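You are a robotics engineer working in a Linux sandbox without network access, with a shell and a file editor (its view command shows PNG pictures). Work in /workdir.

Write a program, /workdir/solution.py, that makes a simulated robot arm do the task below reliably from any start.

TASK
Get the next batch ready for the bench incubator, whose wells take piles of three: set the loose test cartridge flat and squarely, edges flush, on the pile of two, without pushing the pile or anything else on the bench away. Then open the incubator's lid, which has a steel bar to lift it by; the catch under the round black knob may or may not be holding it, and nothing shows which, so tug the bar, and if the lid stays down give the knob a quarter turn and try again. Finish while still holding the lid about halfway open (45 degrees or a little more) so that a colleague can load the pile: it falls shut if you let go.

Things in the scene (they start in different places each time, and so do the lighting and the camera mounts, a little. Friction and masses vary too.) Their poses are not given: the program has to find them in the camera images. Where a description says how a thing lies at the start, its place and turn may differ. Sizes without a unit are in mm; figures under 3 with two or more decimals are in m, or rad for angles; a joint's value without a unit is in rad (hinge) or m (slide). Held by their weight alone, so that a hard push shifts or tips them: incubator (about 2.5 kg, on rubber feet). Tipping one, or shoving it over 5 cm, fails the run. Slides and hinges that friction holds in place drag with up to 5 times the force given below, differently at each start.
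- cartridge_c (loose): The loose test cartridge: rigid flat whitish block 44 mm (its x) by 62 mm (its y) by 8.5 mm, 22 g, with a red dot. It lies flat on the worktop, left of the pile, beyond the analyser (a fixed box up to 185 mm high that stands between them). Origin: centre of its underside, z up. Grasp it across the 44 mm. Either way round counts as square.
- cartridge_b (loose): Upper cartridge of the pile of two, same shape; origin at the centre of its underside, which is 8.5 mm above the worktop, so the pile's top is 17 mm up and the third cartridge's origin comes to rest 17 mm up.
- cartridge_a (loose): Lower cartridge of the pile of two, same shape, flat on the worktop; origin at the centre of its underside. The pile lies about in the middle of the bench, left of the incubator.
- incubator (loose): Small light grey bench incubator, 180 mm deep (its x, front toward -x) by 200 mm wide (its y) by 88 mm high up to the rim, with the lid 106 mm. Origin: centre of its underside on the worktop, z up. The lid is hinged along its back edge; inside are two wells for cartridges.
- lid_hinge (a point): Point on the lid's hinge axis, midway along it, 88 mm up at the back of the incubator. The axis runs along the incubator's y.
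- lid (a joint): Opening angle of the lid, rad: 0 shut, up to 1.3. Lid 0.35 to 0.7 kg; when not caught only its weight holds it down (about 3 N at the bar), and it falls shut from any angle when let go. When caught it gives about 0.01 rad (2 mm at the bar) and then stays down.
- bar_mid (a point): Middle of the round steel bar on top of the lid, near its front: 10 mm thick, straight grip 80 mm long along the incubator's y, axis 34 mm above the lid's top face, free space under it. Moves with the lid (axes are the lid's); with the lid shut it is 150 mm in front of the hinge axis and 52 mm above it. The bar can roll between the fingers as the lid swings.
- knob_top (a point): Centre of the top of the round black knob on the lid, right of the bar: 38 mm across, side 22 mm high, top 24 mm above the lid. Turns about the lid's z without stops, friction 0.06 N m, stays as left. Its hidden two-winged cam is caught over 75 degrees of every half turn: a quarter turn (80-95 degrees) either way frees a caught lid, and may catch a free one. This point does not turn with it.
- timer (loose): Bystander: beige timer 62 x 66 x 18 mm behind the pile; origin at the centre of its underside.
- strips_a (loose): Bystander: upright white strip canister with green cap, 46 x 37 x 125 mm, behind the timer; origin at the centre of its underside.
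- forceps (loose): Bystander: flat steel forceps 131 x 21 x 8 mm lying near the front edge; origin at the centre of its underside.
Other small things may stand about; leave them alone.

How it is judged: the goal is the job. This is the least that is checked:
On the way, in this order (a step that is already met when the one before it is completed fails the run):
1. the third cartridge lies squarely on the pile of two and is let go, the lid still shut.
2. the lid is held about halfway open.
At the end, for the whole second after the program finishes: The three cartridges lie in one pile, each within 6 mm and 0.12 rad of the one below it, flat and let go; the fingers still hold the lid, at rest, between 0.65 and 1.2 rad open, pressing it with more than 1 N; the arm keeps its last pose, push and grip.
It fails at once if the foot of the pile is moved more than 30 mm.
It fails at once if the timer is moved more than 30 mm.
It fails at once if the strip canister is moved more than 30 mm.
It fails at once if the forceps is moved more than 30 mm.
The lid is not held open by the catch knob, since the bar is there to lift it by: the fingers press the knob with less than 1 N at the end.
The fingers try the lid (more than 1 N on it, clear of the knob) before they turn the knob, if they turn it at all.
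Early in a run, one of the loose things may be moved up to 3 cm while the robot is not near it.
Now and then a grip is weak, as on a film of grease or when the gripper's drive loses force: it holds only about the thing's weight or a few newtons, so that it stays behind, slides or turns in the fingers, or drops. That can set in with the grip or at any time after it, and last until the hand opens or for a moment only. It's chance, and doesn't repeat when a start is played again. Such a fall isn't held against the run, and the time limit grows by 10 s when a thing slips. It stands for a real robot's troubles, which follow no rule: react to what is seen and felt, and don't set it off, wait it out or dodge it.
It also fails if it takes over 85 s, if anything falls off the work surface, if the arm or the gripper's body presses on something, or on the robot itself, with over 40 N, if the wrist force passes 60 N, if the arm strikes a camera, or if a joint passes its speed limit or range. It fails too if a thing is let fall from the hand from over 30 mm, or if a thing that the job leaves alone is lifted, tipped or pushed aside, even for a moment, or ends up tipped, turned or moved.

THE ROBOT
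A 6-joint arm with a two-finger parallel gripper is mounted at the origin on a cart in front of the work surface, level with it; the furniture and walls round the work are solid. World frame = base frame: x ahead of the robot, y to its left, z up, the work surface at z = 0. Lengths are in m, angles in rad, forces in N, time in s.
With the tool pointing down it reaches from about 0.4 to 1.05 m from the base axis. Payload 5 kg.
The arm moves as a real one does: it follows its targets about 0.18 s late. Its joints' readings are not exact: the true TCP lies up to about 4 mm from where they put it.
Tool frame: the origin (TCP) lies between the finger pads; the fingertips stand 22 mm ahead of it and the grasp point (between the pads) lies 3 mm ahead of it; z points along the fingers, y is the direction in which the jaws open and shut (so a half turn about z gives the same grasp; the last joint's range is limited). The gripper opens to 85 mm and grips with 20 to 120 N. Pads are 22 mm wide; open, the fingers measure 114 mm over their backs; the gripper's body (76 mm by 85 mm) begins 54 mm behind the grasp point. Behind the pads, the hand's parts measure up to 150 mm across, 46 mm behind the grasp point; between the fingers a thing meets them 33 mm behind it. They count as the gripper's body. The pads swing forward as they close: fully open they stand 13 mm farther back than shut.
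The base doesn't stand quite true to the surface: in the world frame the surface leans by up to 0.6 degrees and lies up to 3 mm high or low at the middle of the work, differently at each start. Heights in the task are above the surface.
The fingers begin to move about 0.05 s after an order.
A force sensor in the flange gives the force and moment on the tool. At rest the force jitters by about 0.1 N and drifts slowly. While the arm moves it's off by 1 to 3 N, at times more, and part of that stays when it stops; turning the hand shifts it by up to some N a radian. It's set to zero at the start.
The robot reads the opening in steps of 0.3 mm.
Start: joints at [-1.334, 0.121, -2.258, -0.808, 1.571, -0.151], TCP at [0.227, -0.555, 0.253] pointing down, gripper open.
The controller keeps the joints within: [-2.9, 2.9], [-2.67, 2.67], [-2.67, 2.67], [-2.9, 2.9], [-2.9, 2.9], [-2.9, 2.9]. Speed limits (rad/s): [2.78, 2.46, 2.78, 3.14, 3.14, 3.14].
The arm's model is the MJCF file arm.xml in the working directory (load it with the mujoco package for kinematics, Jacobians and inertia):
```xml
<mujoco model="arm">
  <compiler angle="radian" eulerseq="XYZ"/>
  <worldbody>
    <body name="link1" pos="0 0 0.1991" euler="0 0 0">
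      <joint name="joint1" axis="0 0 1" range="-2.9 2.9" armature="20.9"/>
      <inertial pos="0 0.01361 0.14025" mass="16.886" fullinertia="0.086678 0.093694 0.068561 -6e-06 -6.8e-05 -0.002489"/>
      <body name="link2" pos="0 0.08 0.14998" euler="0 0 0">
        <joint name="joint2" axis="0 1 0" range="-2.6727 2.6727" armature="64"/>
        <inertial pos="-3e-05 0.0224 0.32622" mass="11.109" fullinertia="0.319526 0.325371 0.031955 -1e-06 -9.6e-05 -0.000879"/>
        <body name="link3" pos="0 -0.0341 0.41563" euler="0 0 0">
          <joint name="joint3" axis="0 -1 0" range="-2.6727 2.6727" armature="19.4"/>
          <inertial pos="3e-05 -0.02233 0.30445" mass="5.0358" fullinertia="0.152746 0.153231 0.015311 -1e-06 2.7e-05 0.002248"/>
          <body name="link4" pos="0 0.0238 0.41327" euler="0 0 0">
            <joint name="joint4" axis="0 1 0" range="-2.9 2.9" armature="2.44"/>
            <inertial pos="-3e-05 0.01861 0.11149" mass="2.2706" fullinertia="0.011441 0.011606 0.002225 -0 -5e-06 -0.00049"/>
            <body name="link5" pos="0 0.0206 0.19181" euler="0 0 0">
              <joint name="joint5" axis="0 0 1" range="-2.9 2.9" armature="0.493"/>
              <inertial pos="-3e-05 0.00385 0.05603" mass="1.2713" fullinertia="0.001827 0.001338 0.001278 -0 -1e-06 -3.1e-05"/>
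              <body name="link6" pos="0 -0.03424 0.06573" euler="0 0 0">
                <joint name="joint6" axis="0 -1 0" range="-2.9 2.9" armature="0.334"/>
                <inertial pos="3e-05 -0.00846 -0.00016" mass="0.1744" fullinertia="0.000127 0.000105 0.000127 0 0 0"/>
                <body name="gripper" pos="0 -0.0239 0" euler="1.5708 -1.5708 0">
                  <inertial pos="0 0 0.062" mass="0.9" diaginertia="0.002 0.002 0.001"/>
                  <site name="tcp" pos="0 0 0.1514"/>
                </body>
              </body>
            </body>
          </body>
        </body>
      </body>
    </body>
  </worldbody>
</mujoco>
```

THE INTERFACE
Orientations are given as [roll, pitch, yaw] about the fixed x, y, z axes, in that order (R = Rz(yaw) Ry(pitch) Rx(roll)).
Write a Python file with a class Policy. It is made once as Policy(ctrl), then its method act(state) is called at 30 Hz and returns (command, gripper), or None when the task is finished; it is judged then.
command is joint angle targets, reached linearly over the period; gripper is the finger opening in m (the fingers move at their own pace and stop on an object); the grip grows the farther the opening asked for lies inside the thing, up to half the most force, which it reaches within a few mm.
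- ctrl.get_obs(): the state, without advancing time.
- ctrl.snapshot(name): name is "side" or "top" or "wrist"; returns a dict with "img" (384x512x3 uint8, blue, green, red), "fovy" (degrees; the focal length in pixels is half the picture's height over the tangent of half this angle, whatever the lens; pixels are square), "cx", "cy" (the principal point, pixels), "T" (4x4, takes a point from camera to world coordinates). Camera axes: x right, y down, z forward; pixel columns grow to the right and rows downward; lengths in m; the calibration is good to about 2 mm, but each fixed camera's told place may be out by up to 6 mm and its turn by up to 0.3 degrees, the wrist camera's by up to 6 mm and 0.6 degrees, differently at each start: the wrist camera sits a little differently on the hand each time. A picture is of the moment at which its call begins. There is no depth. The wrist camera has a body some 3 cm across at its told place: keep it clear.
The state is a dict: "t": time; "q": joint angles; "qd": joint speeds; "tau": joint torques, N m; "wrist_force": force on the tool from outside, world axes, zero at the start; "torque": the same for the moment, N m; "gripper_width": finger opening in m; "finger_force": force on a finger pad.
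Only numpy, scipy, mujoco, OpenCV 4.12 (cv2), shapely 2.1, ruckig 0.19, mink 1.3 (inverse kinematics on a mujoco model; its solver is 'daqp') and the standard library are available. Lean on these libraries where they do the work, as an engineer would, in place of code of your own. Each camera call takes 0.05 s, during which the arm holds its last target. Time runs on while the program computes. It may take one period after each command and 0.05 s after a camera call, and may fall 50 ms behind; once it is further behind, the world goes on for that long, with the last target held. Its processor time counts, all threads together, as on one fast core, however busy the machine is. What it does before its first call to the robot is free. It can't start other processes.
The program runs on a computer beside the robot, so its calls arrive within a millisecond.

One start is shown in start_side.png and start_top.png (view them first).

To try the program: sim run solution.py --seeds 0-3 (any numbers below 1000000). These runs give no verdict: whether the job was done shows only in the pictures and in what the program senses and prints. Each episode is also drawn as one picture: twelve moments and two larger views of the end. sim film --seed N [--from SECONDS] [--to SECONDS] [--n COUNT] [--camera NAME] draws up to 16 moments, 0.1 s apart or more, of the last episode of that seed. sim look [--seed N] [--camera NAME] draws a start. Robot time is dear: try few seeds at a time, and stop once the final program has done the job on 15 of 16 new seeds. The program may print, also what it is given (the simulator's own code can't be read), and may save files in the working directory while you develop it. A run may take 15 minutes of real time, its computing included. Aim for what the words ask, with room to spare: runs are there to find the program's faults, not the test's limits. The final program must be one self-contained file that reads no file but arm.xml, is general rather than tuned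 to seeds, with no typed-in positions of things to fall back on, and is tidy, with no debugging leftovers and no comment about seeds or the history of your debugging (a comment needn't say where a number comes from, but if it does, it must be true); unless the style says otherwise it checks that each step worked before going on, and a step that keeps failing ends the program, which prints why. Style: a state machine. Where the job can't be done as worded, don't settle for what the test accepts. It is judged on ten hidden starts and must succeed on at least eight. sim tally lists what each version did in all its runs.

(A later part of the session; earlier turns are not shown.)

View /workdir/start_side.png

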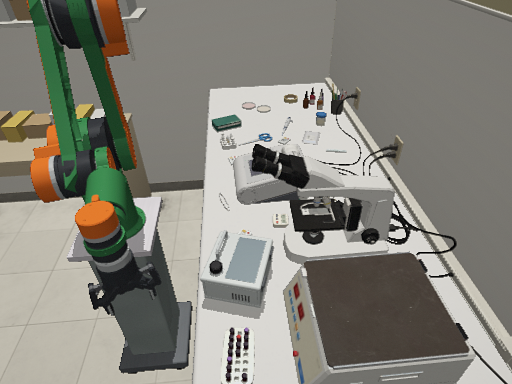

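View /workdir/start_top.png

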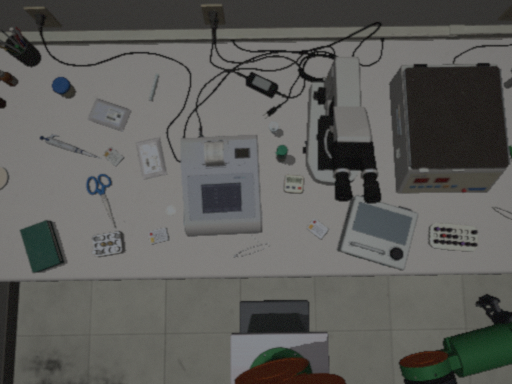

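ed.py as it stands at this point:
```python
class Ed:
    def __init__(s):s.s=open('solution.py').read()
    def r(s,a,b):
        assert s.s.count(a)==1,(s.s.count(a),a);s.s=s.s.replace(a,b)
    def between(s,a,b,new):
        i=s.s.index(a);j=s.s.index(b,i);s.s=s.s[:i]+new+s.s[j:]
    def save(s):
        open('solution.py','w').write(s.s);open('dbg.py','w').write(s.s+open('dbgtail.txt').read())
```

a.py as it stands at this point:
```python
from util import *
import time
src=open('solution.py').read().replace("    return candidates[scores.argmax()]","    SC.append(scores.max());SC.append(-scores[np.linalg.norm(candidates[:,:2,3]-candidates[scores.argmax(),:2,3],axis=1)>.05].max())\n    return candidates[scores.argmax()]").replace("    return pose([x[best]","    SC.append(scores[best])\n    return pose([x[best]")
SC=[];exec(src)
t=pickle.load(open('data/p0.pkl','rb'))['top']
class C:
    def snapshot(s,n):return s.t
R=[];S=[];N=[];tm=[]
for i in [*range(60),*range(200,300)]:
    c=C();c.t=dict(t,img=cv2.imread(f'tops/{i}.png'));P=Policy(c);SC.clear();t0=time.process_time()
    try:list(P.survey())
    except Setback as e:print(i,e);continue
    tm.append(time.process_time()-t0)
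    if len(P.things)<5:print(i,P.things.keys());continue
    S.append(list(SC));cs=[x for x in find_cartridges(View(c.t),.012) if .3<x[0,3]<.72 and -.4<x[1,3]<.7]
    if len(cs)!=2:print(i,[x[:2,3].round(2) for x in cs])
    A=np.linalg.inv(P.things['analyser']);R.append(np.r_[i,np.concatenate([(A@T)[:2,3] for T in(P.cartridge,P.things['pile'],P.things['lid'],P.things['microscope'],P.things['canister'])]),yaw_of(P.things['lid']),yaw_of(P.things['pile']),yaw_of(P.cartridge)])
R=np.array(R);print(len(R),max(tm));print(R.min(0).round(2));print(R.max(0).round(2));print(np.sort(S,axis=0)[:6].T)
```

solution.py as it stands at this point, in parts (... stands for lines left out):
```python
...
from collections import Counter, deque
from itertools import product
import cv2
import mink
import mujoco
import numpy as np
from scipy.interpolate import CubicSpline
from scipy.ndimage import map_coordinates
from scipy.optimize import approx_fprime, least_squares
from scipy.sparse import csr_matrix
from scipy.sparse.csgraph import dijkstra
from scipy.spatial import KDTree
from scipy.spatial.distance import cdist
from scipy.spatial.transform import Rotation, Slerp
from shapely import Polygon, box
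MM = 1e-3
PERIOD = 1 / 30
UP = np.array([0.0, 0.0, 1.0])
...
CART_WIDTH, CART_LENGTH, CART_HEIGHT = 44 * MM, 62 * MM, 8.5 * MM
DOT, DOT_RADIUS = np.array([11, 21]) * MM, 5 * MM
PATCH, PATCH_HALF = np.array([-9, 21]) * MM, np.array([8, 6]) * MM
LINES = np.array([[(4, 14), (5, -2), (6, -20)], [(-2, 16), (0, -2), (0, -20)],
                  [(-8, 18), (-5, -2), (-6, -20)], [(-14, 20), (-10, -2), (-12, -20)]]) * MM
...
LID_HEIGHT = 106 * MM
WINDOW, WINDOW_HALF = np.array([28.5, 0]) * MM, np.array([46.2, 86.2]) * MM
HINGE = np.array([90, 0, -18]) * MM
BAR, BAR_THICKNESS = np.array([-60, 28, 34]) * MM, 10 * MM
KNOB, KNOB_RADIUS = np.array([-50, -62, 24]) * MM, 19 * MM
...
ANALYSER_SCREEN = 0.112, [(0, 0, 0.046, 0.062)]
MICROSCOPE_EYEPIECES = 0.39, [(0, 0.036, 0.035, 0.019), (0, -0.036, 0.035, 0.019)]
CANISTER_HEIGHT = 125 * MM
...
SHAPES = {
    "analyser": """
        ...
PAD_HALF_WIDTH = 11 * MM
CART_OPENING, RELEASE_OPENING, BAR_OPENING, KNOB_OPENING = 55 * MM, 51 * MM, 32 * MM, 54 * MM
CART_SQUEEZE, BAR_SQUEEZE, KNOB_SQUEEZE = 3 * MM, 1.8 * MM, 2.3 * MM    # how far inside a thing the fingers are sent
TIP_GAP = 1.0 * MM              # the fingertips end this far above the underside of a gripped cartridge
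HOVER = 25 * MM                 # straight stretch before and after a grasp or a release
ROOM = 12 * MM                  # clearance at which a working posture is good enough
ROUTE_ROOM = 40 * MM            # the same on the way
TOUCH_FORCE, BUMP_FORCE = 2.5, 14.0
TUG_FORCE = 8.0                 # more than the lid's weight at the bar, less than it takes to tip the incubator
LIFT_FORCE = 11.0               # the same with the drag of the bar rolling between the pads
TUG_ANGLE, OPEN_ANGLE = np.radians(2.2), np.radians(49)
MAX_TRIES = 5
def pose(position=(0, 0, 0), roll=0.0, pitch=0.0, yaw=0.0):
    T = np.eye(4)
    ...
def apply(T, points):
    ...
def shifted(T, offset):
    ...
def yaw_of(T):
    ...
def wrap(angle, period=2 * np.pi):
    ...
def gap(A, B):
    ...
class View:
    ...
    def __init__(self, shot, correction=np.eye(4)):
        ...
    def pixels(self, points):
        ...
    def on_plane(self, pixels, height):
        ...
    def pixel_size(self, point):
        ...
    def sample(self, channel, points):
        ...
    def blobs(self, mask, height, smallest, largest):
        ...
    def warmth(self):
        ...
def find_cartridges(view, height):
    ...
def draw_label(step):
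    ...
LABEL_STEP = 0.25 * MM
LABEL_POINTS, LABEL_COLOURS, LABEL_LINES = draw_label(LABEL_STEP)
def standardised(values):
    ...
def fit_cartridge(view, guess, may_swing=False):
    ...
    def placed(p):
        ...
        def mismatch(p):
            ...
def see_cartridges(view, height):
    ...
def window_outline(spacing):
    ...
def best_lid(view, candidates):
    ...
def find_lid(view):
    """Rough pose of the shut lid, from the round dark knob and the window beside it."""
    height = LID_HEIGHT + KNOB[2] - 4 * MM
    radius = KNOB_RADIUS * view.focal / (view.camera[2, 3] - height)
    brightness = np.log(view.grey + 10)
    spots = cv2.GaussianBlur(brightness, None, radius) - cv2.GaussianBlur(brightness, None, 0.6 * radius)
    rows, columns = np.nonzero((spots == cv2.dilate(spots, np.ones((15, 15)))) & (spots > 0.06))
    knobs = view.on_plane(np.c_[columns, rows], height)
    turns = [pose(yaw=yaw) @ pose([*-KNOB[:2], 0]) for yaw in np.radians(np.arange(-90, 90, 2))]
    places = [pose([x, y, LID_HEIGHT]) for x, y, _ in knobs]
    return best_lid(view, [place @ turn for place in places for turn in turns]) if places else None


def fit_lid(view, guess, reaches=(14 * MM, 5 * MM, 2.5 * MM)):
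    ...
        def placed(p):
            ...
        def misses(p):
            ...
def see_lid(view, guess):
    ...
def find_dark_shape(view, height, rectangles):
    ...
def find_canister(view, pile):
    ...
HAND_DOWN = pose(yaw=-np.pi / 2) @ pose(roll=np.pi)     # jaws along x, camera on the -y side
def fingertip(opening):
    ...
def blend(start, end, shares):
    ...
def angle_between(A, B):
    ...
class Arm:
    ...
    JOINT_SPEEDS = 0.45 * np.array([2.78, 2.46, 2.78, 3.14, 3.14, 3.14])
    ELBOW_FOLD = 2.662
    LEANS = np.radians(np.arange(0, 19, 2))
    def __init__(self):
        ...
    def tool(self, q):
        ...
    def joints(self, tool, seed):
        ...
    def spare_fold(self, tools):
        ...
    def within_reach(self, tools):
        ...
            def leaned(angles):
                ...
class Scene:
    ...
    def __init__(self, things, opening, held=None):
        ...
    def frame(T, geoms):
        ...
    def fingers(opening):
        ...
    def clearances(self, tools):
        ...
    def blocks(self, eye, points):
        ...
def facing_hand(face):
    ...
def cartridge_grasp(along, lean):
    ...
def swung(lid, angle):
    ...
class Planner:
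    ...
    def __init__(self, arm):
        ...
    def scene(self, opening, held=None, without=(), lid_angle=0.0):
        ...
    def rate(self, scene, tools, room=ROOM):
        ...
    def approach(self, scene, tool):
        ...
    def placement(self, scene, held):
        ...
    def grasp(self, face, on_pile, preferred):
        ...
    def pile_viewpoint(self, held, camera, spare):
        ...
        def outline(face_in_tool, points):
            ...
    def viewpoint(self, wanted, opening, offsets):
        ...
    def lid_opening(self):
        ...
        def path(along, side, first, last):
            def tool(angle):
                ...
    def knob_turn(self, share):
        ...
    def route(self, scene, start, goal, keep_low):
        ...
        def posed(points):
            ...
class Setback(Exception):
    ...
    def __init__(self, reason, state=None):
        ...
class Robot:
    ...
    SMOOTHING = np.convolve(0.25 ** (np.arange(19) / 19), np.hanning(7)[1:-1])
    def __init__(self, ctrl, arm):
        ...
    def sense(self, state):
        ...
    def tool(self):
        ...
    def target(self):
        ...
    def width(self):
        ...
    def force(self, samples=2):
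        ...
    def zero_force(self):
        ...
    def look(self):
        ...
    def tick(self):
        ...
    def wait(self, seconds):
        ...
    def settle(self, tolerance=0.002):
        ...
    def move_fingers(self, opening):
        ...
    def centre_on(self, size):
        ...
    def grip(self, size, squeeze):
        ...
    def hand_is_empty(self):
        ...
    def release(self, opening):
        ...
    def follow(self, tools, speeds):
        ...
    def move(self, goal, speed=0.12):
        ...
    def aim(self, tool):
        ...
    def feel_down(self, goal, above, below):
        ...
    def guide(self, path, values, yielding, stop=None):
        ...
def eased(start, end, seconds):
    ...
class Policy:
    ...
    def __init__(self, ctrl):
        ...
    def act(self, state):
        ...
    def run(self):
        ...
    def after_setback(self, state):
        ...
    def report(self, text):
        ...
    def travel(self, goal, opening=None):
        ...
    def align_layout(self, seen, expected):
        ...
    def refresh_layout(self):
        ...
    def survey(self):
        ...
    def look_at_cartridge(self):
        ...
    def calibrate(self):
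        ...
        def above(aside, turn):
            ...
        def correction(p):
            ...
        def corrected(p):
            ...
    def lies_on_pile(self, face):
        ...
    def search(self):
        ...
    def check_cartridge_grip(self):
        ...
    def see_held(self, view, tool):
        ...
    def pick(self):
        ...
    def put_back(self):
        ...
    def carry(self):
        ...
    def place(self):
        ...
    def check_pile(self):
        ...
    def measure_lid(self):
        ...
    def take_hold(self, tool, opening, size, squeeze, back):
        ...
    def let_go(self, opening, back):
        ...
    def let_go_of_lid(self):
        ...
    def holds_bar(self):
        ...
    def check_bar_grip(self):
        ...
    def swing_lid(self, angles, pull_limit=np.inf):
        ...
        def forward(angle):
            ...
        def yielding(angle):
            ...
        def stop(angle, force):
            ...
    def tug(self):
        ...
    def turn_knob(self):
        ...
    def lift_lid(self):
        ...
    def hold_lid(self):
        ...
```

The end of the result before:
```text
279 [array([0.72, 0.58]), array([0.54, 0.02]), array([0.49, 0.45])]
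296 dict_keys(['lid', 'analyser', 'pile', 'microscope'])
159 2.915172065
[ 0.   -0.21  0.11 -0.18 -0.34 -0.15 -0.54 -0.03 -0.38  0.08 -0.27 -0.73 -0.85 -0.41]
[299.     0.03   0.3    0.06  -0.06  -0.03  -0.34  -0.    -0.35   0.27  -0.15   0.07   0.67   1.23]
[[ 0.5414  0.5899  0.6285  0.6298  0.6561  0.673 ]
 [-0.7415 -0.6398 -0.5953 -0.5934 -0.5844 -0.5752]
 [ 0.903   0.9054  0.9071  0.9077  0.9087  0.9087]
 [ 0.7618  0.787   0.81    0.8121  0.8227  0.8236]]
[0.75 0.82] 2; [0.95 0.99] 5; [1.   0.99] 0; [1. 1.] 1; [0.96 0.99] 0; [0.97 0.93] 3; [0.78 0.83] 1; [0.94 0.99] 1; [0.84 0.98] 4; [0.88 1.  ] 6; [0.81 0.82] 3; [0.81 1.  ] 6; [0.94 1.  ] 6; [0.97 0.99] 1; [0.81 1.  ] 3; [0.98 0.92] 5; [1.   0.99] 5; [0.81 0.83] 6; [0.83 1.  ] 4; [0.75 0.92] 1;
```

```bash
cd /workdir; python3 - <<'E'
from ed import Ed
e=Ed()
e.r('''    turns = [pose(yaw=yaw) @ pose([*-KNOB[:2], 0])''','''    angles = np.linspace(0, 2 * np.pi, 16, endpoint=False)
    rings = knobs[:, None] + 1.5 * KNOB_RADIUS * np.c_[np.cos(angles), np.sin(angles), 0 * angles]
    knobs = knobs[np.percentile(view.sample(brightness, rings), 10, axis=1) > brightness[rows, columns] + 0.15]
    turns = [pose(yaw=yaw) @ pose([*-KNOB[:2], 0])''')
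e.save()
s=open('a.py').read().replace(">.05].max()",">.05].max(initial=0)")+"S=np.array(S);print(np.sort(S[:,0]+S[:,1])[:8],np.sort(tm)[[80,-3,-2,-1]])\n";open('a.py','w').write(s)
E
python3 a.py
```

```bash
cd /workdir; sed -n '20,100p;/^# ---* motion/,$p' solution.py; awk 'length>120{print FILENAME": "FNR}' solution.py; python3 -m pyflakes solution.py
```

```text
279 [array([0.72, 0.58]), array([0.54, 0.02]), array([0.49, 0.45])]
296 dict_keys(['lid', 'analyser', 'pile', 'microscope'])
159 2.3212238810000017
[ 0.   -0.21  0.11 -0.18 -0.34 -0.15 -0.54 -0.03 -0.38  0.08 -0.27 -0.73 -0.85 -0.41]
[299.     0.03   0.3    0.06  -0.06  -0.03  -0.34  -0.    -0.35   0.27  -0.15   0.07   0.67   1.23]
[[ 0.5414  0.5899  0.6285  0.6298  0.6561  0.673 ]
 [-0.7415 -0.5934 -0.5555 -0.5516 -0.4941 -0.4829]
 [ 0.903   0.9054  0.9071  0.9077  0.9087  0.9087]
 [ 0.7618  0.787   0.81    0.8121  0.8227  0.8236]]
[0.1731 0.198  0.2145 0.2349 0.2383 0.2585 0.26   0.26  ] [0.2277 1.8079 1.8123 2.3212]
```

```text
from scipy.spatial.distance import cdist
from scipy.spatial.transform import Rotation, Slerp
from shapely import Polygon, box

MM = 1e-3
PERIOD = 1 / 30
UP = np.array([0.0, 0.0, 1.0])

# Cartridge; the label is given in the frame of its top face.
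CART_WIDTH, CART_LENGTH, CART_HEIGHT = 44 * MM, 62 * MM, 8.5 * MM
DOT, DOT_RADIUS = np.array([11, 21]) * MM, 5 * MM
PATCH, PATCH_HALF = np.array([-9, 21]) * MM, np.array([8, 6]) * MM
LINES = np.array([[(4, 14), (5, -2), (6, -20)], [(-2, 16), (0, -2), (0, -20)],
                  [(-8, 18), (-5, -2), (-6, -20)], [(-14, 20), (-10, -2), (-12, -20)]]) * MM

# Incubator, in the frame of the shut lid.
LID_HEIGHT = 106 * MM
WINDOW, WINDOW_HALF = np.array([28.5, 0]) * MM, np.array([46.2, 86.2]) * MM
HINGE = np.array([90, 0, -18]) * MM
BAR, BAR_THICKNESS = np.array([-60, 28, 34]) * MM, 10 * MM
KNOB, KNOB_RADIUS = np.array([-50, -62, 24]) * MM, 19 * MM

# Marks by which the top camera finds the tall things: height, and rectangles (x, y, half x, half y).
ANALYSER_SCREEN = 0.112, [(0, 0, 0.046, 0.062)]
MICROSCOPE_EYEPIECES = 0.39, [(0, 0.036, 0.035, 0.019), (0, -0.036, 0.035, 0.019)]
CANISTER_HEIGHT = 125 * MM

# Their shapes, about the point on the worktop under the mark. The eyepieces are drawn thick, for safety.
SHAPES = {
    "analyser": """
        <frame euler="0 0 1.8">
          <geom type="cylinder" fromto="-.071 -.126 .05 -.071 .126 .05" size=".046"/>
          <geom type="box" pos=".049 0 .076" size=".123 .126 .046" euler="0 -12 0"/>
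          <geom type="box" pos=".15 0 .093" size=".05 .126 .093"/>
        </frame>""",
    "microscope": """
        <geom type="capsule" fromto="-.015 .036 .392 .09 .036 .34" size=".032"/>
        <geom type="capsule" fromto="-.015 -.036 .392 .09 -.036 .34" size=".032"/>
        <geom type="box" pos=".17 0 .33" size=".1 .06 .045"/>
        <geom type="box" pos=".2 -.005 .07" size=".1 .07 .07"/>
        <geom type="cylinder" pos=".167 -.005 .023" size=".1 .023"/>""",
    "canister": '<geom type="cylinder" pos="0 0 .063" size=".03 .063"/>',
    "pile": '<geom type="box" pos="0 0 -.0085" size=".022 .031 .0085"/>',
    "housing": '<geom type="box" pos="0 0 -.062" size=".09 .1 .044"/>',
    "lid": '<geom type="box" pos="0 0 -.009" size=".09 .1 .009"/>',
    "knob": '<geom type="cylinder" pos="-.05 -.062 .012" size=".02 .012"/>',
    "bar": """
        <geom type="capsule" fromto="-.06 -.02 .034 -.06 .076 .034" size=".005"/>
        <geom type="capsule" fromto="-.06 -.02 0 -.06 -.02 .034" size=".005"/>
        <geom type="capsule" fromto="-.06 .076 0 -.06 .076 .034" size=".005"/>""",
}

PAD_HALF_WIDTH = 11 * MM
CART_OPENING, RELEASE_OPENING, BAR_OPENING, KNOB_OPENING = 55 * MM, 51 * MM, 32 * MM, 54 * MM
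CART_SQUEEZE, BAR_SQUEEZE, KNOB_SQUEEZE = 3 * MM, 1.8 * MM, 2.3 * MM    # how far inside a thing the fingers are sent
TIP_GAP = 1.0 * MM              # the fingertips end this far above the underside of a gripped cartridge
HOVER = 25 * MM                 # straight stretch before and after a grasp or a release
ROOM = 12 * MM                  # clearance at which a working posture is good enough
ROUTE_ROOM = 40 * MM            # the same on the way
TOUCH_FORCE, BUMP_FORCE = 2.5, 14.0
TUG_FORCE = 8.0                 # more than the lid's weight at the bar, less than it takes to tip the incubator
LIFT_FORCE = 11.0               # the same with the drag of the bar rolling between the pads
TUG_ANGLE, OPEN_ANGLE = np.radians(2.2), np.radians(49)
MAX_TRIES = 5


# ---------------------------------------------------------------- geometry

def pose(position=(0, 0, 0), roll=0.0, pitch=0.0, yaw=0.0):
    T = np.eye(4)
    T[:3, :3] = Rotation.from_euler("xyz", [roll, pitch, yaw]).as_matrix()
    T[:3, 3] = position
    return T


def apply(T, points):
    """Transform points; those with two coordinates lie in the plane z = 0."""
    points = np.asarray(points)
    return points @ T[:3, :points.shape[-1]].T + T[:3, 3]


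# ------------------------------------------------------------------ motion

class Setback(Exception):
    """A step went wrong; the state machine goes on from the given state."""

    def __init__(self, reason, state=None):
        super().__init__(reason)
        self.state = state


class Robot:
    """The robot's movements and senses. Movements are generators that yield once per control period."""
    # The arm rings with a period of about 0.63 s. Averaging the targets over one period, with weights that fade as
    # the ringing does, keeps it from overshooting.
    SMOOTHING = np.convolve(0.25 ** (np.arange(19) / 19), np.hanning(7)[1:-1])

    def __init__(self, ctrl, arm):
        self.ctrl, self.arm = ctrl, arm
        self.state = None
        self.q = None
        self.opening = CART_OPENING
        self.forces = deque(maxlen=4)
        self.force_offset = np.zeros(3)     # what the force sensor reads while nothing is touched
        self.camera_error = np.eye(4)       # from the wrist camera's told pose to its true one, in the tool frame
        self.check_grip = None              # while something is held: raises a Setback if it is lost

    def sense(self, state):
        self.state = state
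        self.forces.append(np.array(state["wrist_force"]))
        if self.q is None:
            self.q = np.array(state["q"])

    @property
    def tool(self):
        return self.arm.tool(self.state["q"])

    @property
    def target(self):
        return self.arm.tool(self.q)

    @property
    def width(self):
        return self.state["gripper_width"]

    def force(self, samples=2):
        return np.mean(list(self.forces)[-samples:], axis=0) - self.force_offset

    def zero_force(self):
        self.force_offset += self.force(4)

    def look(self):
        """A wrist picture and the tool's pose when it was taken."""
        tool = self.arm.tool(self.ctrl.get_obs()["q"])
        return View(self.ctrl.snapshot("wrist"), tool @ self.camera_error @ np.linalg.inv(tool)), tool

    def tick(self):
        yield
        if self.check_grip:
            self.check_grip()

    def wait(self, seconds):
        for _ in range(round(seconds / PERIOD)):
            yield from self.tick()

    def settle(self, tolerance=0.002):
        for _ in range(25):
            if np.abs(self.state["q"] - self.q).max() < tolerance:
                break
            yield from self.tick()

    def move_fingers(self, opening):
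        self.opening = opening
        yield from self.wait(0.13 + abs(opening - self.width) / 0.14)

    def centre_on(self, size):
        """Close slowly until one finger touches a standing thing, and centre the hand on it; returns the shift."""
        jaws = self.target[:3, 1]
        yield from self.move_fingers(size + 8 * MM)
        self.zero_force()
        for self.opening in np.arange(size + 8 * MM, size, -11 * MM * PERIOD):
            yield from self.tick()
            push = self.force(1) @ jaws
            if abs(push) > TOUCH_FORCE / 2:
                shift = np.sign(push) * jaws * max(self.width - size + 0.3 * MM, 0) / 2
                self.opening = self.width + 1 * MM
                start = self.target
                for share in eased(0, 1, 0.4):
                    yield from self.aim(shifted(start, share * shift))
                return shift
        return np.zeros(3)

    def grip(self, size, squeeze):
        """Close the fingers, slowly at the end, and say whether they hold something of that size firmly."""
        if self.opening > size + 6 * MM:
            yield from self.move_fingers(size + 5 * MM)
        start, swing = self.target, fingertip(size - squeeze) - fingertip(size)
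        for self.opening in [*np.arange(self.opening, size - squeeze, -18 * MM * PERIOD), size - squeeze]:
            # Drawing back by the pads' swing keeps them from pressing the thing down as they squeeze.
            share = np.clip((size + 4 * MM - self.opening) / (3 * MM), 0, 1)
            yield from self.aim(start @ pose([0, 0, -share * swing]))
        yield from self.wait(0.2)
        return abs(self.width - size) < 3.5 * MM and self.state["finger_force"] > 5

    def hand_is_empty(self):
        return self.state["finger_force"] < 0.3 and self.width < self.opening + 0.6 * MM

    def release(self, opening):
        self.check_grip = None
        yield from self.move_fingers(opening)

    def follow(self, tools, speeds):
        """Move smoothly through poses, the first of which is the present target; back off from a bump."""
        tools, _ = self.arm.within_reach(tools)
        joints = [self.q]
        for tool in tools[1:]:
            joints.append(self.arm.joints(tool, joints[-1]))
        durations = np.maximum((np.abs(np.diff(joints, axis=0)) / self.arm.JOINT_SPEEDS).max(axis=1),
                               np.linalg.norm(np.diff(tools[:, :3, 3], axis=0), axis=1) / speeds)
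        times = np.r_[0, np.cumsum(durations + 1e-6)]
        lead = (len(self.SMOOTHING) - 1) * PERIOD
        ticks = np.arange(PERIOD - lead, times[-1] + lead + PERIOD, PERIOD)
        samples = np.transpose([np.convolve(np.interp(ticks, times, column), self.SMOOTHING, "valid")
                                for column in np.transpose(joints)]) / self.SMOOTHING.sum()
        least = np.inf
        for i, self.q in enumerate(samples):
            yield from self.tick()
            force = np.linalg.norm(self.force())
            least = min(least, force)
            if force < BUMP_FORCE / 2:
                self.force_offset += 0.05 * self.force()
            if force > least + BUMP_FORCE:
                for self.q in samples[max(i - 25, 0):max(i - 7, 1)][::-1]:
                    yield from self.tick()
                yield from self.settle()
                raise Setback("the hand bumped into something")
        yield from self.settle()

    def move(self, goal, speed=0.12):
        """Move in a straight line."""
        yield from self.follow(blend(self.target, goal, np.linspace(0, 1, 8)), speed)

    def aim(self, tool):
        self.q = self.arm.joints(self.arm.within_reach([tool])[0][0], self.q)
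        yield from self.tick()

    def feel_down(self, goal, above, below):
        """Lower the hand from above to below a pose until it touches; the height over the pose then, or None."""
        yield from self.move(shifted(goal, above * UP), 0.06)
        self.zero_force()
        for height in np.arange(above, -below, -4.5 * MM * PERIOD):
            yield from self.aim(shifted(goal, height * UP))
            if self.force(1)[2] > TOUCH_FORCE:
                height += (self.tool - self.target)[2, 3]
                yield from self.aim(shifted(goal, (height + 0.3 * MM) * UP))
                return height
        return None

    def guide(self, path, values, yielding, stop=None):
        """Follow path(value) while holding a jointed thing, giving way to forces that its joint can't follow.

        yielding(value) projects a force onto the directions in which to give way.
        Returns True if stop(value, force) ended the movement.
        """
        give = self.target[:3, 3] - self.arm.within_reach([path(values[0])])[0][0][:3, 3]
        for value in values:
            force = self.force()
            if stop and stop(value, force):
                return True
            if np.linalg.norm(force) > 2.5 * BUMP_FORCE:
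                raise Setback("the force on the hand grew too large")
            push = yielding(value) @ force
            give += 0.08 * MM * PERIOD * push * max(0, 1 - 2.5 / (np.linalg.norm(push) + 1e-9))
            yield from self.aim(shifted(path(value), give))
        return False


def eased(start, end, seconds):
    """Values from start to end, one per period, setting off and stopping gently."""
    return start + (end - start) * (1 - np.cos(np.linspace(0, np.pi, max(2, round(seconds / PERIOD))))) / 2


# ----------------------------------------------------------- state machine

class Policy:
    """Each state is a generator that does one step, checks it, and returns the next state."""

    def __init__(self, ctrl):
        self.ctrl = ctrl
        self.arm = Arm()
        self.robot = Robot(ctrl, self.arm)
        self.planner = Planner(self.arm)
        self.things = self.planner.things
        self.failures = Counter()
        self.knob_turns = 0
        self.machine = self.run()
        self.calibrated = False
        self.top_error = np.zeros(3)    # what must be added to positions from the top camera
        self.cartridge = None       # last known pose of the loose cartridge
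        self.held = None            # its pose in the tool frame while it is held, -y end toward the camera
        self.label_turn = None      # from that frame to the frame of its label
        self.camera = None          # the wrist camera's pose in the tool frame
        self.pick_pose = None
        self.bar_path = None
        self.lid_angle = 0.0

    def act(self, state):
        self.robot.sense(state)
        try:
            next(self.machine)
        except StopIteration:
            return None
        return self.robot.q, self.robot.opening

    def run(self):
        state = self.survey
        while state:
            try:
                state = yield from state()
            except Setback as setback:
                self.report(f"{state.__name__}: {setback}")
                self.failures[state] += 1
                if self.failures[state] == MAX_TRIES:
                    self.report(f"giving up, because {state.__name__} keeps failing")
                    return
                state = setback.state or self.after_setback(state)

    def after_setback(self, state):
        """Where to go on after a setback that names no state."""
        if state in (self.tug, self.turn_knob, self.lift_lid, self.hold_lid):
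            return self.let_go_of_lid
        if state in (self.pick, self.place, self.check_pile):
            return self.search if self.held is None else self.carry
        return state

    def report(self, text):
        print(f"{self.robot.state['t']:.1f} s: {text}")

    def travel(self, goal, opening=None):
        """Go to a pose by a route that keeps clear of things; low and slow while carrying."""
        robot, carrying = self.robot, self.held is not None
        if opening is not None:
            robot.opening = opening
        scene = self.planner.scene(max(robot.opening, robot.width), self.held)
        tools, room = self.planner.route(scene, robot.target, goal, carrying)
        speeds = np.clip(0.05 + 8 * np.minimum(room[:-1], room[1:]), 0.05, 0.2 if carrying else 0.35)
        yield from robot.follow(tools, speeds)

    def align_layout(self, seen, expected):
        """Correct the top camera's error by a thing that both cameras saw, unless that has been moved since."""
        change = (seen - expected)[:3, 3] * [1, 1, 0]
        if np.linalg.norm(self.top_error + change) < 15 * MM:
            self.top_error += change
            for name, T in self.things.items():
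                self.things[name] = shifted(T, change)
< truncated lines 336-372 >
...or face in see_cartridges(view, self.cartridge[2, 3]) if gap(face, self.cartridge) < 0.06]
        if not faces:
            raise Setback("the loose cartridge is not where it was seen", self.search)
        self.camera = np.linalg.inv(tool) @ view.camera
        return min(faces, key=lambda face: gap(face, self.cartridge)), tool

    def calibrate(self):
        """See the cartridge from three poses, which shows how far the wrist camera is shifted and turned.

        The first and last look are with the hand at the same turn, so they disagree if the cartridge was moved.
        """
        def above(aside, turn):
            return facing_hand(expected) @ pose([0, aside, 0.13], yaw=turn) @ HAND_DOWN

        expected = self.cartridge
        looks = []
        for go, aside, turn in (self.travel, 0.07, 0), (self.robot.move, 0, np.radians(65)), (self.robot.move, 0, 0):
            yield from go(above(aside, turn))
            looks.append(self.look_at_cartridge())
        self.cartridge = looks[-1][0]

        # The label's size gives a less certain distance than its direction does: put all three at one height.
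        height = np.median([face[2, 3] for face, _ in looks])
        for face, tool in looks:
            ray = face[:3, 3] - (tool @ self.camera)[:3, 3]
            face[:3, 3] += ray * (height - face[2, 3]) / ray[2]

        def correction(p):
            return pose([p[0] * MM, p[1] * MM, 0], yaw=p[2] / 100)

        def corrected(p):
            return np.array([tool @ correction(p) @ np.linalg.inv(tool) @ face for face, tool in looks])

        fit = least_squares(lambda p: np.diff(corrected(p)[:, :2, 3], axis=0).ravel() / MM, np.zeros(3))
        if np.abs(fit.fun).max() > 1.2 or np.abs(fit.x / [11, 11, 2.8]).max() > 1:
            raise Setback("the looks at the cartridge disagree")
        self.robot.camera_error = correction(fit.x) @ self.robot.camera_error
        self.cartridge = corrected(fit.x)[-1]
        self.calibrated = True
        if not self.failures:
            self.align_layout(self.cartridge, expected)
        return self.pick

    def lies_on_pile(self, face):
        return gap(face, self.things["pile"]) < 40 * MM and face[2, 3] > self.things["pile"][2, 3] + CART_HEIGHT / 2

    def search(self):
        """Look for the cartridge from above, from higher at each try."""
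        yield from self.robot.release(max(CART_OPENING, self.robot.width))
        self.held = None
        failures = self.failures[self.search]
        wanted = facing_hand(pose([*self.cartridge[:2, 3], 0.15 + 0.04 * failures])) @ HAND_DOWN
        offsets = product((0, -0.04, -0.08, -0.12), (0, 0.04, 0.08), (0,))
        yield from self.travel(self.planner.viewpoint(wanted, CART_OPENING, list(offsets)), CART_OPENING)
        view, _ = self.robot.look()
        faces = [face for face in see_cartridges(view, 2 * CART_HEIGHT) if gap(face, self.cartridge) < 0.15
                 and (gap(face, self.things["pile"]) > 30 * MM or self.lies_on_pile(face))]
        if not faces:
            raise Setback("the loose cartridge is nowhere to be seen")
        self.cartridge = min(faces, key=lambda face: gap(face, self.cartridge))
        if not self.calibrated:
            return self.calibrate
        return self.check_pile if self.lies_on_pile(self.cartridge) else self.pick

    def check_cartridge_grip(self):
        if self.robot.hand_is_empty():
            self.cartridge = self.robot.tool @ self.held
            self.robot.check_grip = None
            raise Setback("the cartridge slipped out of the fingers", self.search)

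    def see_held(self, view, tool):
        """Update the pose of the cartridge in the hand."""
        guess = tool @ self.held @ self.label_turn
        face = fit_cartridge(view, guess, may_swing=True)
        if face is not None and angle_between(face, guess) < np.radians(5):
            face = fit_cartridge(view, guess)
        if face is None:
            raise Setback("the cartridge has turned in the fingers", self.put_back)
        self.held = np.linalg.inv(tool) @ face @ self.label_turn

    def pick(self):
        """Grip the cartridge with the fingertips just above its underside, and lift it."""
        robot = self.robot
        self.refresh_layout()
        on_pile = self.lies_on_pile(self.cartridge)
        face = facing_hand(self.cartridge)
        grasp = self.planner.grasp(face, on_pile, (0, 0, 14, -14, 21)[self.failures[self.pick]] * MM)
        yield from self.travel(shifted(grasp, HOVER * UP), CART_OPENING)
        closer, _ = self.look_at_cartridge()
        grasp = closer @ np.linalg.inv(self.cartridge) @ grasp
        self.cartridge = closer
        touch = 0.0
        if on_pile:
            yield from robot.move(shifted(grasp, 1 * MM * UP), 0.04)
        else:
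            swing = -grasp[2, 2] * (fingertip(CART_WIDTH) - fingertip(CART_OPENING))
            # Until it has been touched, the worktop is only known to lie near both the seen height and zero.
            seen = self.cartridge[2, 3] - CART_HEIGHT
            above = 4 * MM if self.pick_pose is not None else np.clip(11 * MM - seen, 4 * MM, 11 * MM)
            touch = yield from robot.feel_down(shifted(grasp, -(TIP_GAP + swing) * UP), above, 12 * MM)
            if touch is None:
                raise Setback("the fingertips did not meet the worktop")
            grasp = shifted(grasp, touch * UP)
            yield from robot.aim(grasp)
            yield from robot.settle(0.001)
        if not (yield from robot.grip(CART_WIDTH, CART_SQUEEZE)):
            badly_aimed = robot.hand_is_empty() and self.pick_pose is None
            yield from robot.release(CART_OPENING)
            yield from robot.move(shifted(grasp, HOVER * UP))
            raise Setback("the fingers did not close firmly on the cartridge",
                          self.calibrate if badly_aimed else self.pick)
        robot.camera_error = shifted(robot.camera_error, touch * grasp[2, :3])
        self.cartridge = shifted(self.cartridge, touch * UP)
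        face = facing_hand(self.cartridge)
        self.pick_pose = grasp
        self.held = np.linalg.inv(robot.tool) @ face
        self.label_turn = np.linalg.inv(face) @ self.cartridge
        robot.check_grip = self.check_cartridge_grip
        yield from robot.move(shifted(grasp, (HOVER + 10 * MM) * UP), 0.06)
        self.see_held(*robot.look())
        self.refresh_layout()
        return self.carry

    def put_back(self):
        """Set a badly held cartridge down where it came from."""
        yield from self.travel(shifted(self.pick_pose, 50 * MM * UP))
        yield from self.robot.feel_down(self.pick_pose, 20 * MM, 1 * MM)
        self.cartridge = self.robot.tool @ self.held
        yield from self.robot.release(CART_OPENING)
        yield from self.robot.move(shifted(self.robot.target, HOVER * UP))
        return self.search

    def carry(self):
        """Take the cartridge to the pile, and see both in one picture so that the camera's errors cancel."""
        spare = 12 * MM + 15 * MM * self.failures[self.carry]
        yield from self.travel(self.planner.pile_viewpoint(self.held, self.camera, spare))
        view, tool = self.robot.look()
        self.see_held(view, tool)
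        expected = self.things["pile"]
        piles = [face for face in see_cartridges(view, expected[2, 3])
                 if gap(face, expected) < 0.06 and abs(face[2, 3] - expected[2, 3]) < 20 * MM]
        if not piles:
            raise Setback("the pile is not where it was seen")
        self.align_layout(piles[0], expected)
        self.things["pile"] = piles[0]
        return self.place

    def place(self):
        """Lower the cartridge until it rests on the pile, and let go."""
        robot = self.robot
        score, goal = self.planner.placement(self.planner.scene(RELEASE_OPENING, without=("pile",)), self.held)
        if score < -ROOM:
            raise Setback("there is no room to place the cartridge as it is held", self.put_back)
        yield from self.travel(shifted(goal, HOVER * UP))
        before = self.held
        self.see_held(*robot.look())
        if np.abs(self.held - before)[:3, 3].max() > 2 * MM or angle_between(self.held, before) > np.radians(5):
            raise Setback("the cartridge has shifted in the fingers", self.place)
        tilt = angle_between(self.arm.within_reach([goal])[0][0] @ self.held, self.things["pile"])
        touch = yield from robot.feel_down(goal, 6 * MM + CART_WIDTH / 2 * np.sin(tilt), 8 * MM)
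        yield from robot.settle(0.001)
        self.cartridge = robot.tool @ self.held @ self.label_turn
        yield from robot.release(RELEASE_OPENING)
        self.held = None
        yield from robot.move(shifted(goal, ((touch or 0) + HOVER) * UP), 0.06)
        return self.check_pile

    def check_pile(self):
        """See that the cartridge lies on the pile, edges flush."""
        yield from self.robot.move_fingers(CART_OPENING)
        pile = self.things["pile"]
        self.cartridge = pose(self.cartridge[:3, 3], yaw=yaw_of(self.cartridge))
        self.cartridge, _ = self.look_at_cartridge()
        if not self.lies_on_pile(self.cartridge):
            raise Setback("the cartridge does not lie on the pile")
        offset, turn = gap(self.cartridge, pile), abs(wrap(yaw_of(self.cartridge) - yaw_of(pile), np.pi))
        report = f"the cartridge lies {offset / MM:.1f} mm and {turn:.3f} rad off the pile"
        if offset > 3 * MM or turn > 0.06:
            raise Setback(report, self.pick)
        self.report(report)
        self.things["pile"] = self.cartridge
        return self.measure_lid

    # The lid.

    def measure_lid(self):
        """Find the shut lid exactly, and plan how to open it."""
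        failures = self.failures[self.measure_lid]
        lid = self.things["lid"]
        wanted = lid @ pose([BAR[0], 0.05, 0.11 + 0.025 * failures]) @ HAND_DOWN
        offsets = [lid[:3, :3] @ offset for offset in product((0.02, 0, -0.02, -0.04, -0.06), (0, 0.03), (0, 0.03))]
        yield from self.travel(self.planner.viewpoint(wanted, CART_OPENING, offsets), CART_OPENING)
        lid = see_lid(self.robot.look()[0], lid)
        if lid is None:
            raise Setback("the lid's window is not in the wrist picture")
        self.things["lid"] = lid
        self.bar_path = self.planner.lid_opening()
        if self.bar_path is None:
            raise Setback("there is no room for the hand to open the lid")
        return self.tug

    def take_hold(self, tool, opening, size, squeeze, back):
        """Approach bar or knob along the fingers, centre on it by touch, and grip."""
        yield from self.travel(tool @ pose([0, 0, -back]), opening)
        yield from self.robot.move(tool)
        self.things["lid"] = shifted(self.things["lid"], (yield from self.robot.centre_on(size)))
        for _ in range(2):
            if (yield from self.robot.grip(size, squeeze)):
                return
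            yield from self.robot.release(size + 8 * MM)
        raise Setback("the fingers did not close firmly on it")

    def let_go(self, opening, back):
        yield from self.robot.release(opening)
        yield from self.robot.move(self.robot.target @ pose([0, 0, -back]))

    def let_go_of_lid(self):
        """After a setback at the incubator: put the lid down if it is still held, withdraw and look again."""
        robot = self.robot
        robot.check_grip = None
        if self.lid_angle > TUG_ANGLE and self.holds_bar():
            yield from self.swing_lid(eased(self.lid_angle, TUG_ANGLE, 0.5 + 3 * self.lid_angle))
            yield from robot.settle()
        self.lid_angle = 0.0
        yield from self.let_go(KNOB_OPENING if robot.width > BAR_OPENING + 2 * MM else BAR_OPENING, 35 * MM)
        return self.measure_lid

    def holds_bar(self):
        return not self.robot.hand_is_empty() and self.robot.width < BAR_THICKNESS + 4 * MM

    def check_bar_grip(self):
        if not self.holds_bar():
            raise Setback("the bar slipped out of the fingers")

    def swing_lid(self, angles, pull_limit=np.inf):
        """Move the held bar round the hinge; stop and return True if the pull on it passes the limit."""
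        def forward(angle):
            lid = swung(self.things["lid"], angle)
            axis, arm = lid[:3, 1], lid[:3, :3] @ ((BAR - HINGE) * [1, 0, 1])
            return np.cross(axis, arm) / np.linalg.norm(arm)

        def yielding(angle):
            return np.eye(3) - np.outer(forward(angle), forward(angle))

        def stop(angle, force):
            self.lid_angle = angle
            return -force @ forward(angle) > pull_limit

        return (yield from self.robot.guide(self.bar_path, angles, yielding, stop))

    def tug(self):
        """Grip the bar and pull gently, to feel whether the catch holds the lid."""
        robot = self.robot
        yield from self.take_hold(self.bar_path(0), BAR_OPENING, BAR_THICKNESS, BAR_SQUEEZE, 35 * MM)
        robot.check_grip = self.check_bar_grip
        angles = np.r_[np.linspace(0, TUG_ANGLE, 50), np.full(6, TUG_ANGLE)]
        if not (yield from self.swing_lid(angles, TUG_FORCE)):
            return self.lift_lid
        self.report("the catch holds the lid")
        self.lid_angle = 0.0
        yield from robot.aim(shifted(robot.tool, -0.5 * MM * UP))
        yield from self.let_go(BAR_OPENING, 35 * MM)
        if self.knob_turns == MAX_TRIES:
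            self.report("giving up, because the lid stays down however the knob is turned")
            return None
        return self.turn_knob

    def turn_knob(self):
        """Give the knob a quarter turn; only the next tug can tell whether that has freed the lid."""
        turn = self.planner.knob_turn
        yield from self.take_hold(turn(0), KNOB_OPENING, 2 * KNOB_RADIUS, KNOB_SQUEEZE, 25 * MM)
        yield from self.robot.guide(turn, eased(0, 1, 1.8), lambda _: np.eye(3))
        self.knob_turns += 1
        yield from self.robot.settle(0.005)
        yield from self.let_go(KNOB_OPENING, 35 * MM)
        return self.tug

    def lift_lid(self):
        """Swing the lid half open."""
        if (yield from self.swing_lid(eased(self.lid_angle, OPEN_ANGLE, 4.0), LIFT_FORCE)):
            raise Setback("the lid resists")
        yield from self.robot.settle(0.001)
        return self.hold_lid

    def hold_lid(self):
        """Make sure that the lid rests in a firm grip, half open."""
        robot = self.robot
        yield from robot.wait(0.4)
        if robot.state["finger_force"] < 3:
            raise Setback("the grip on the bar is weak")
        bar = apply(np.linalg.inv(self.things["lid"]), robot.tool[:3, 3]) - HINGE
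        angle = np.arctan2(bar[2], -bar[0]) - np.arctan2((BAR - HINGE)[2], -(BAR - HINGE)[0])
        if angle < np.radians(45):
            raise Setback("the lid is not open far enough")
        self.report(f"holding the lid {np.degrees(angle):.0f} degrees open")
        return None
```

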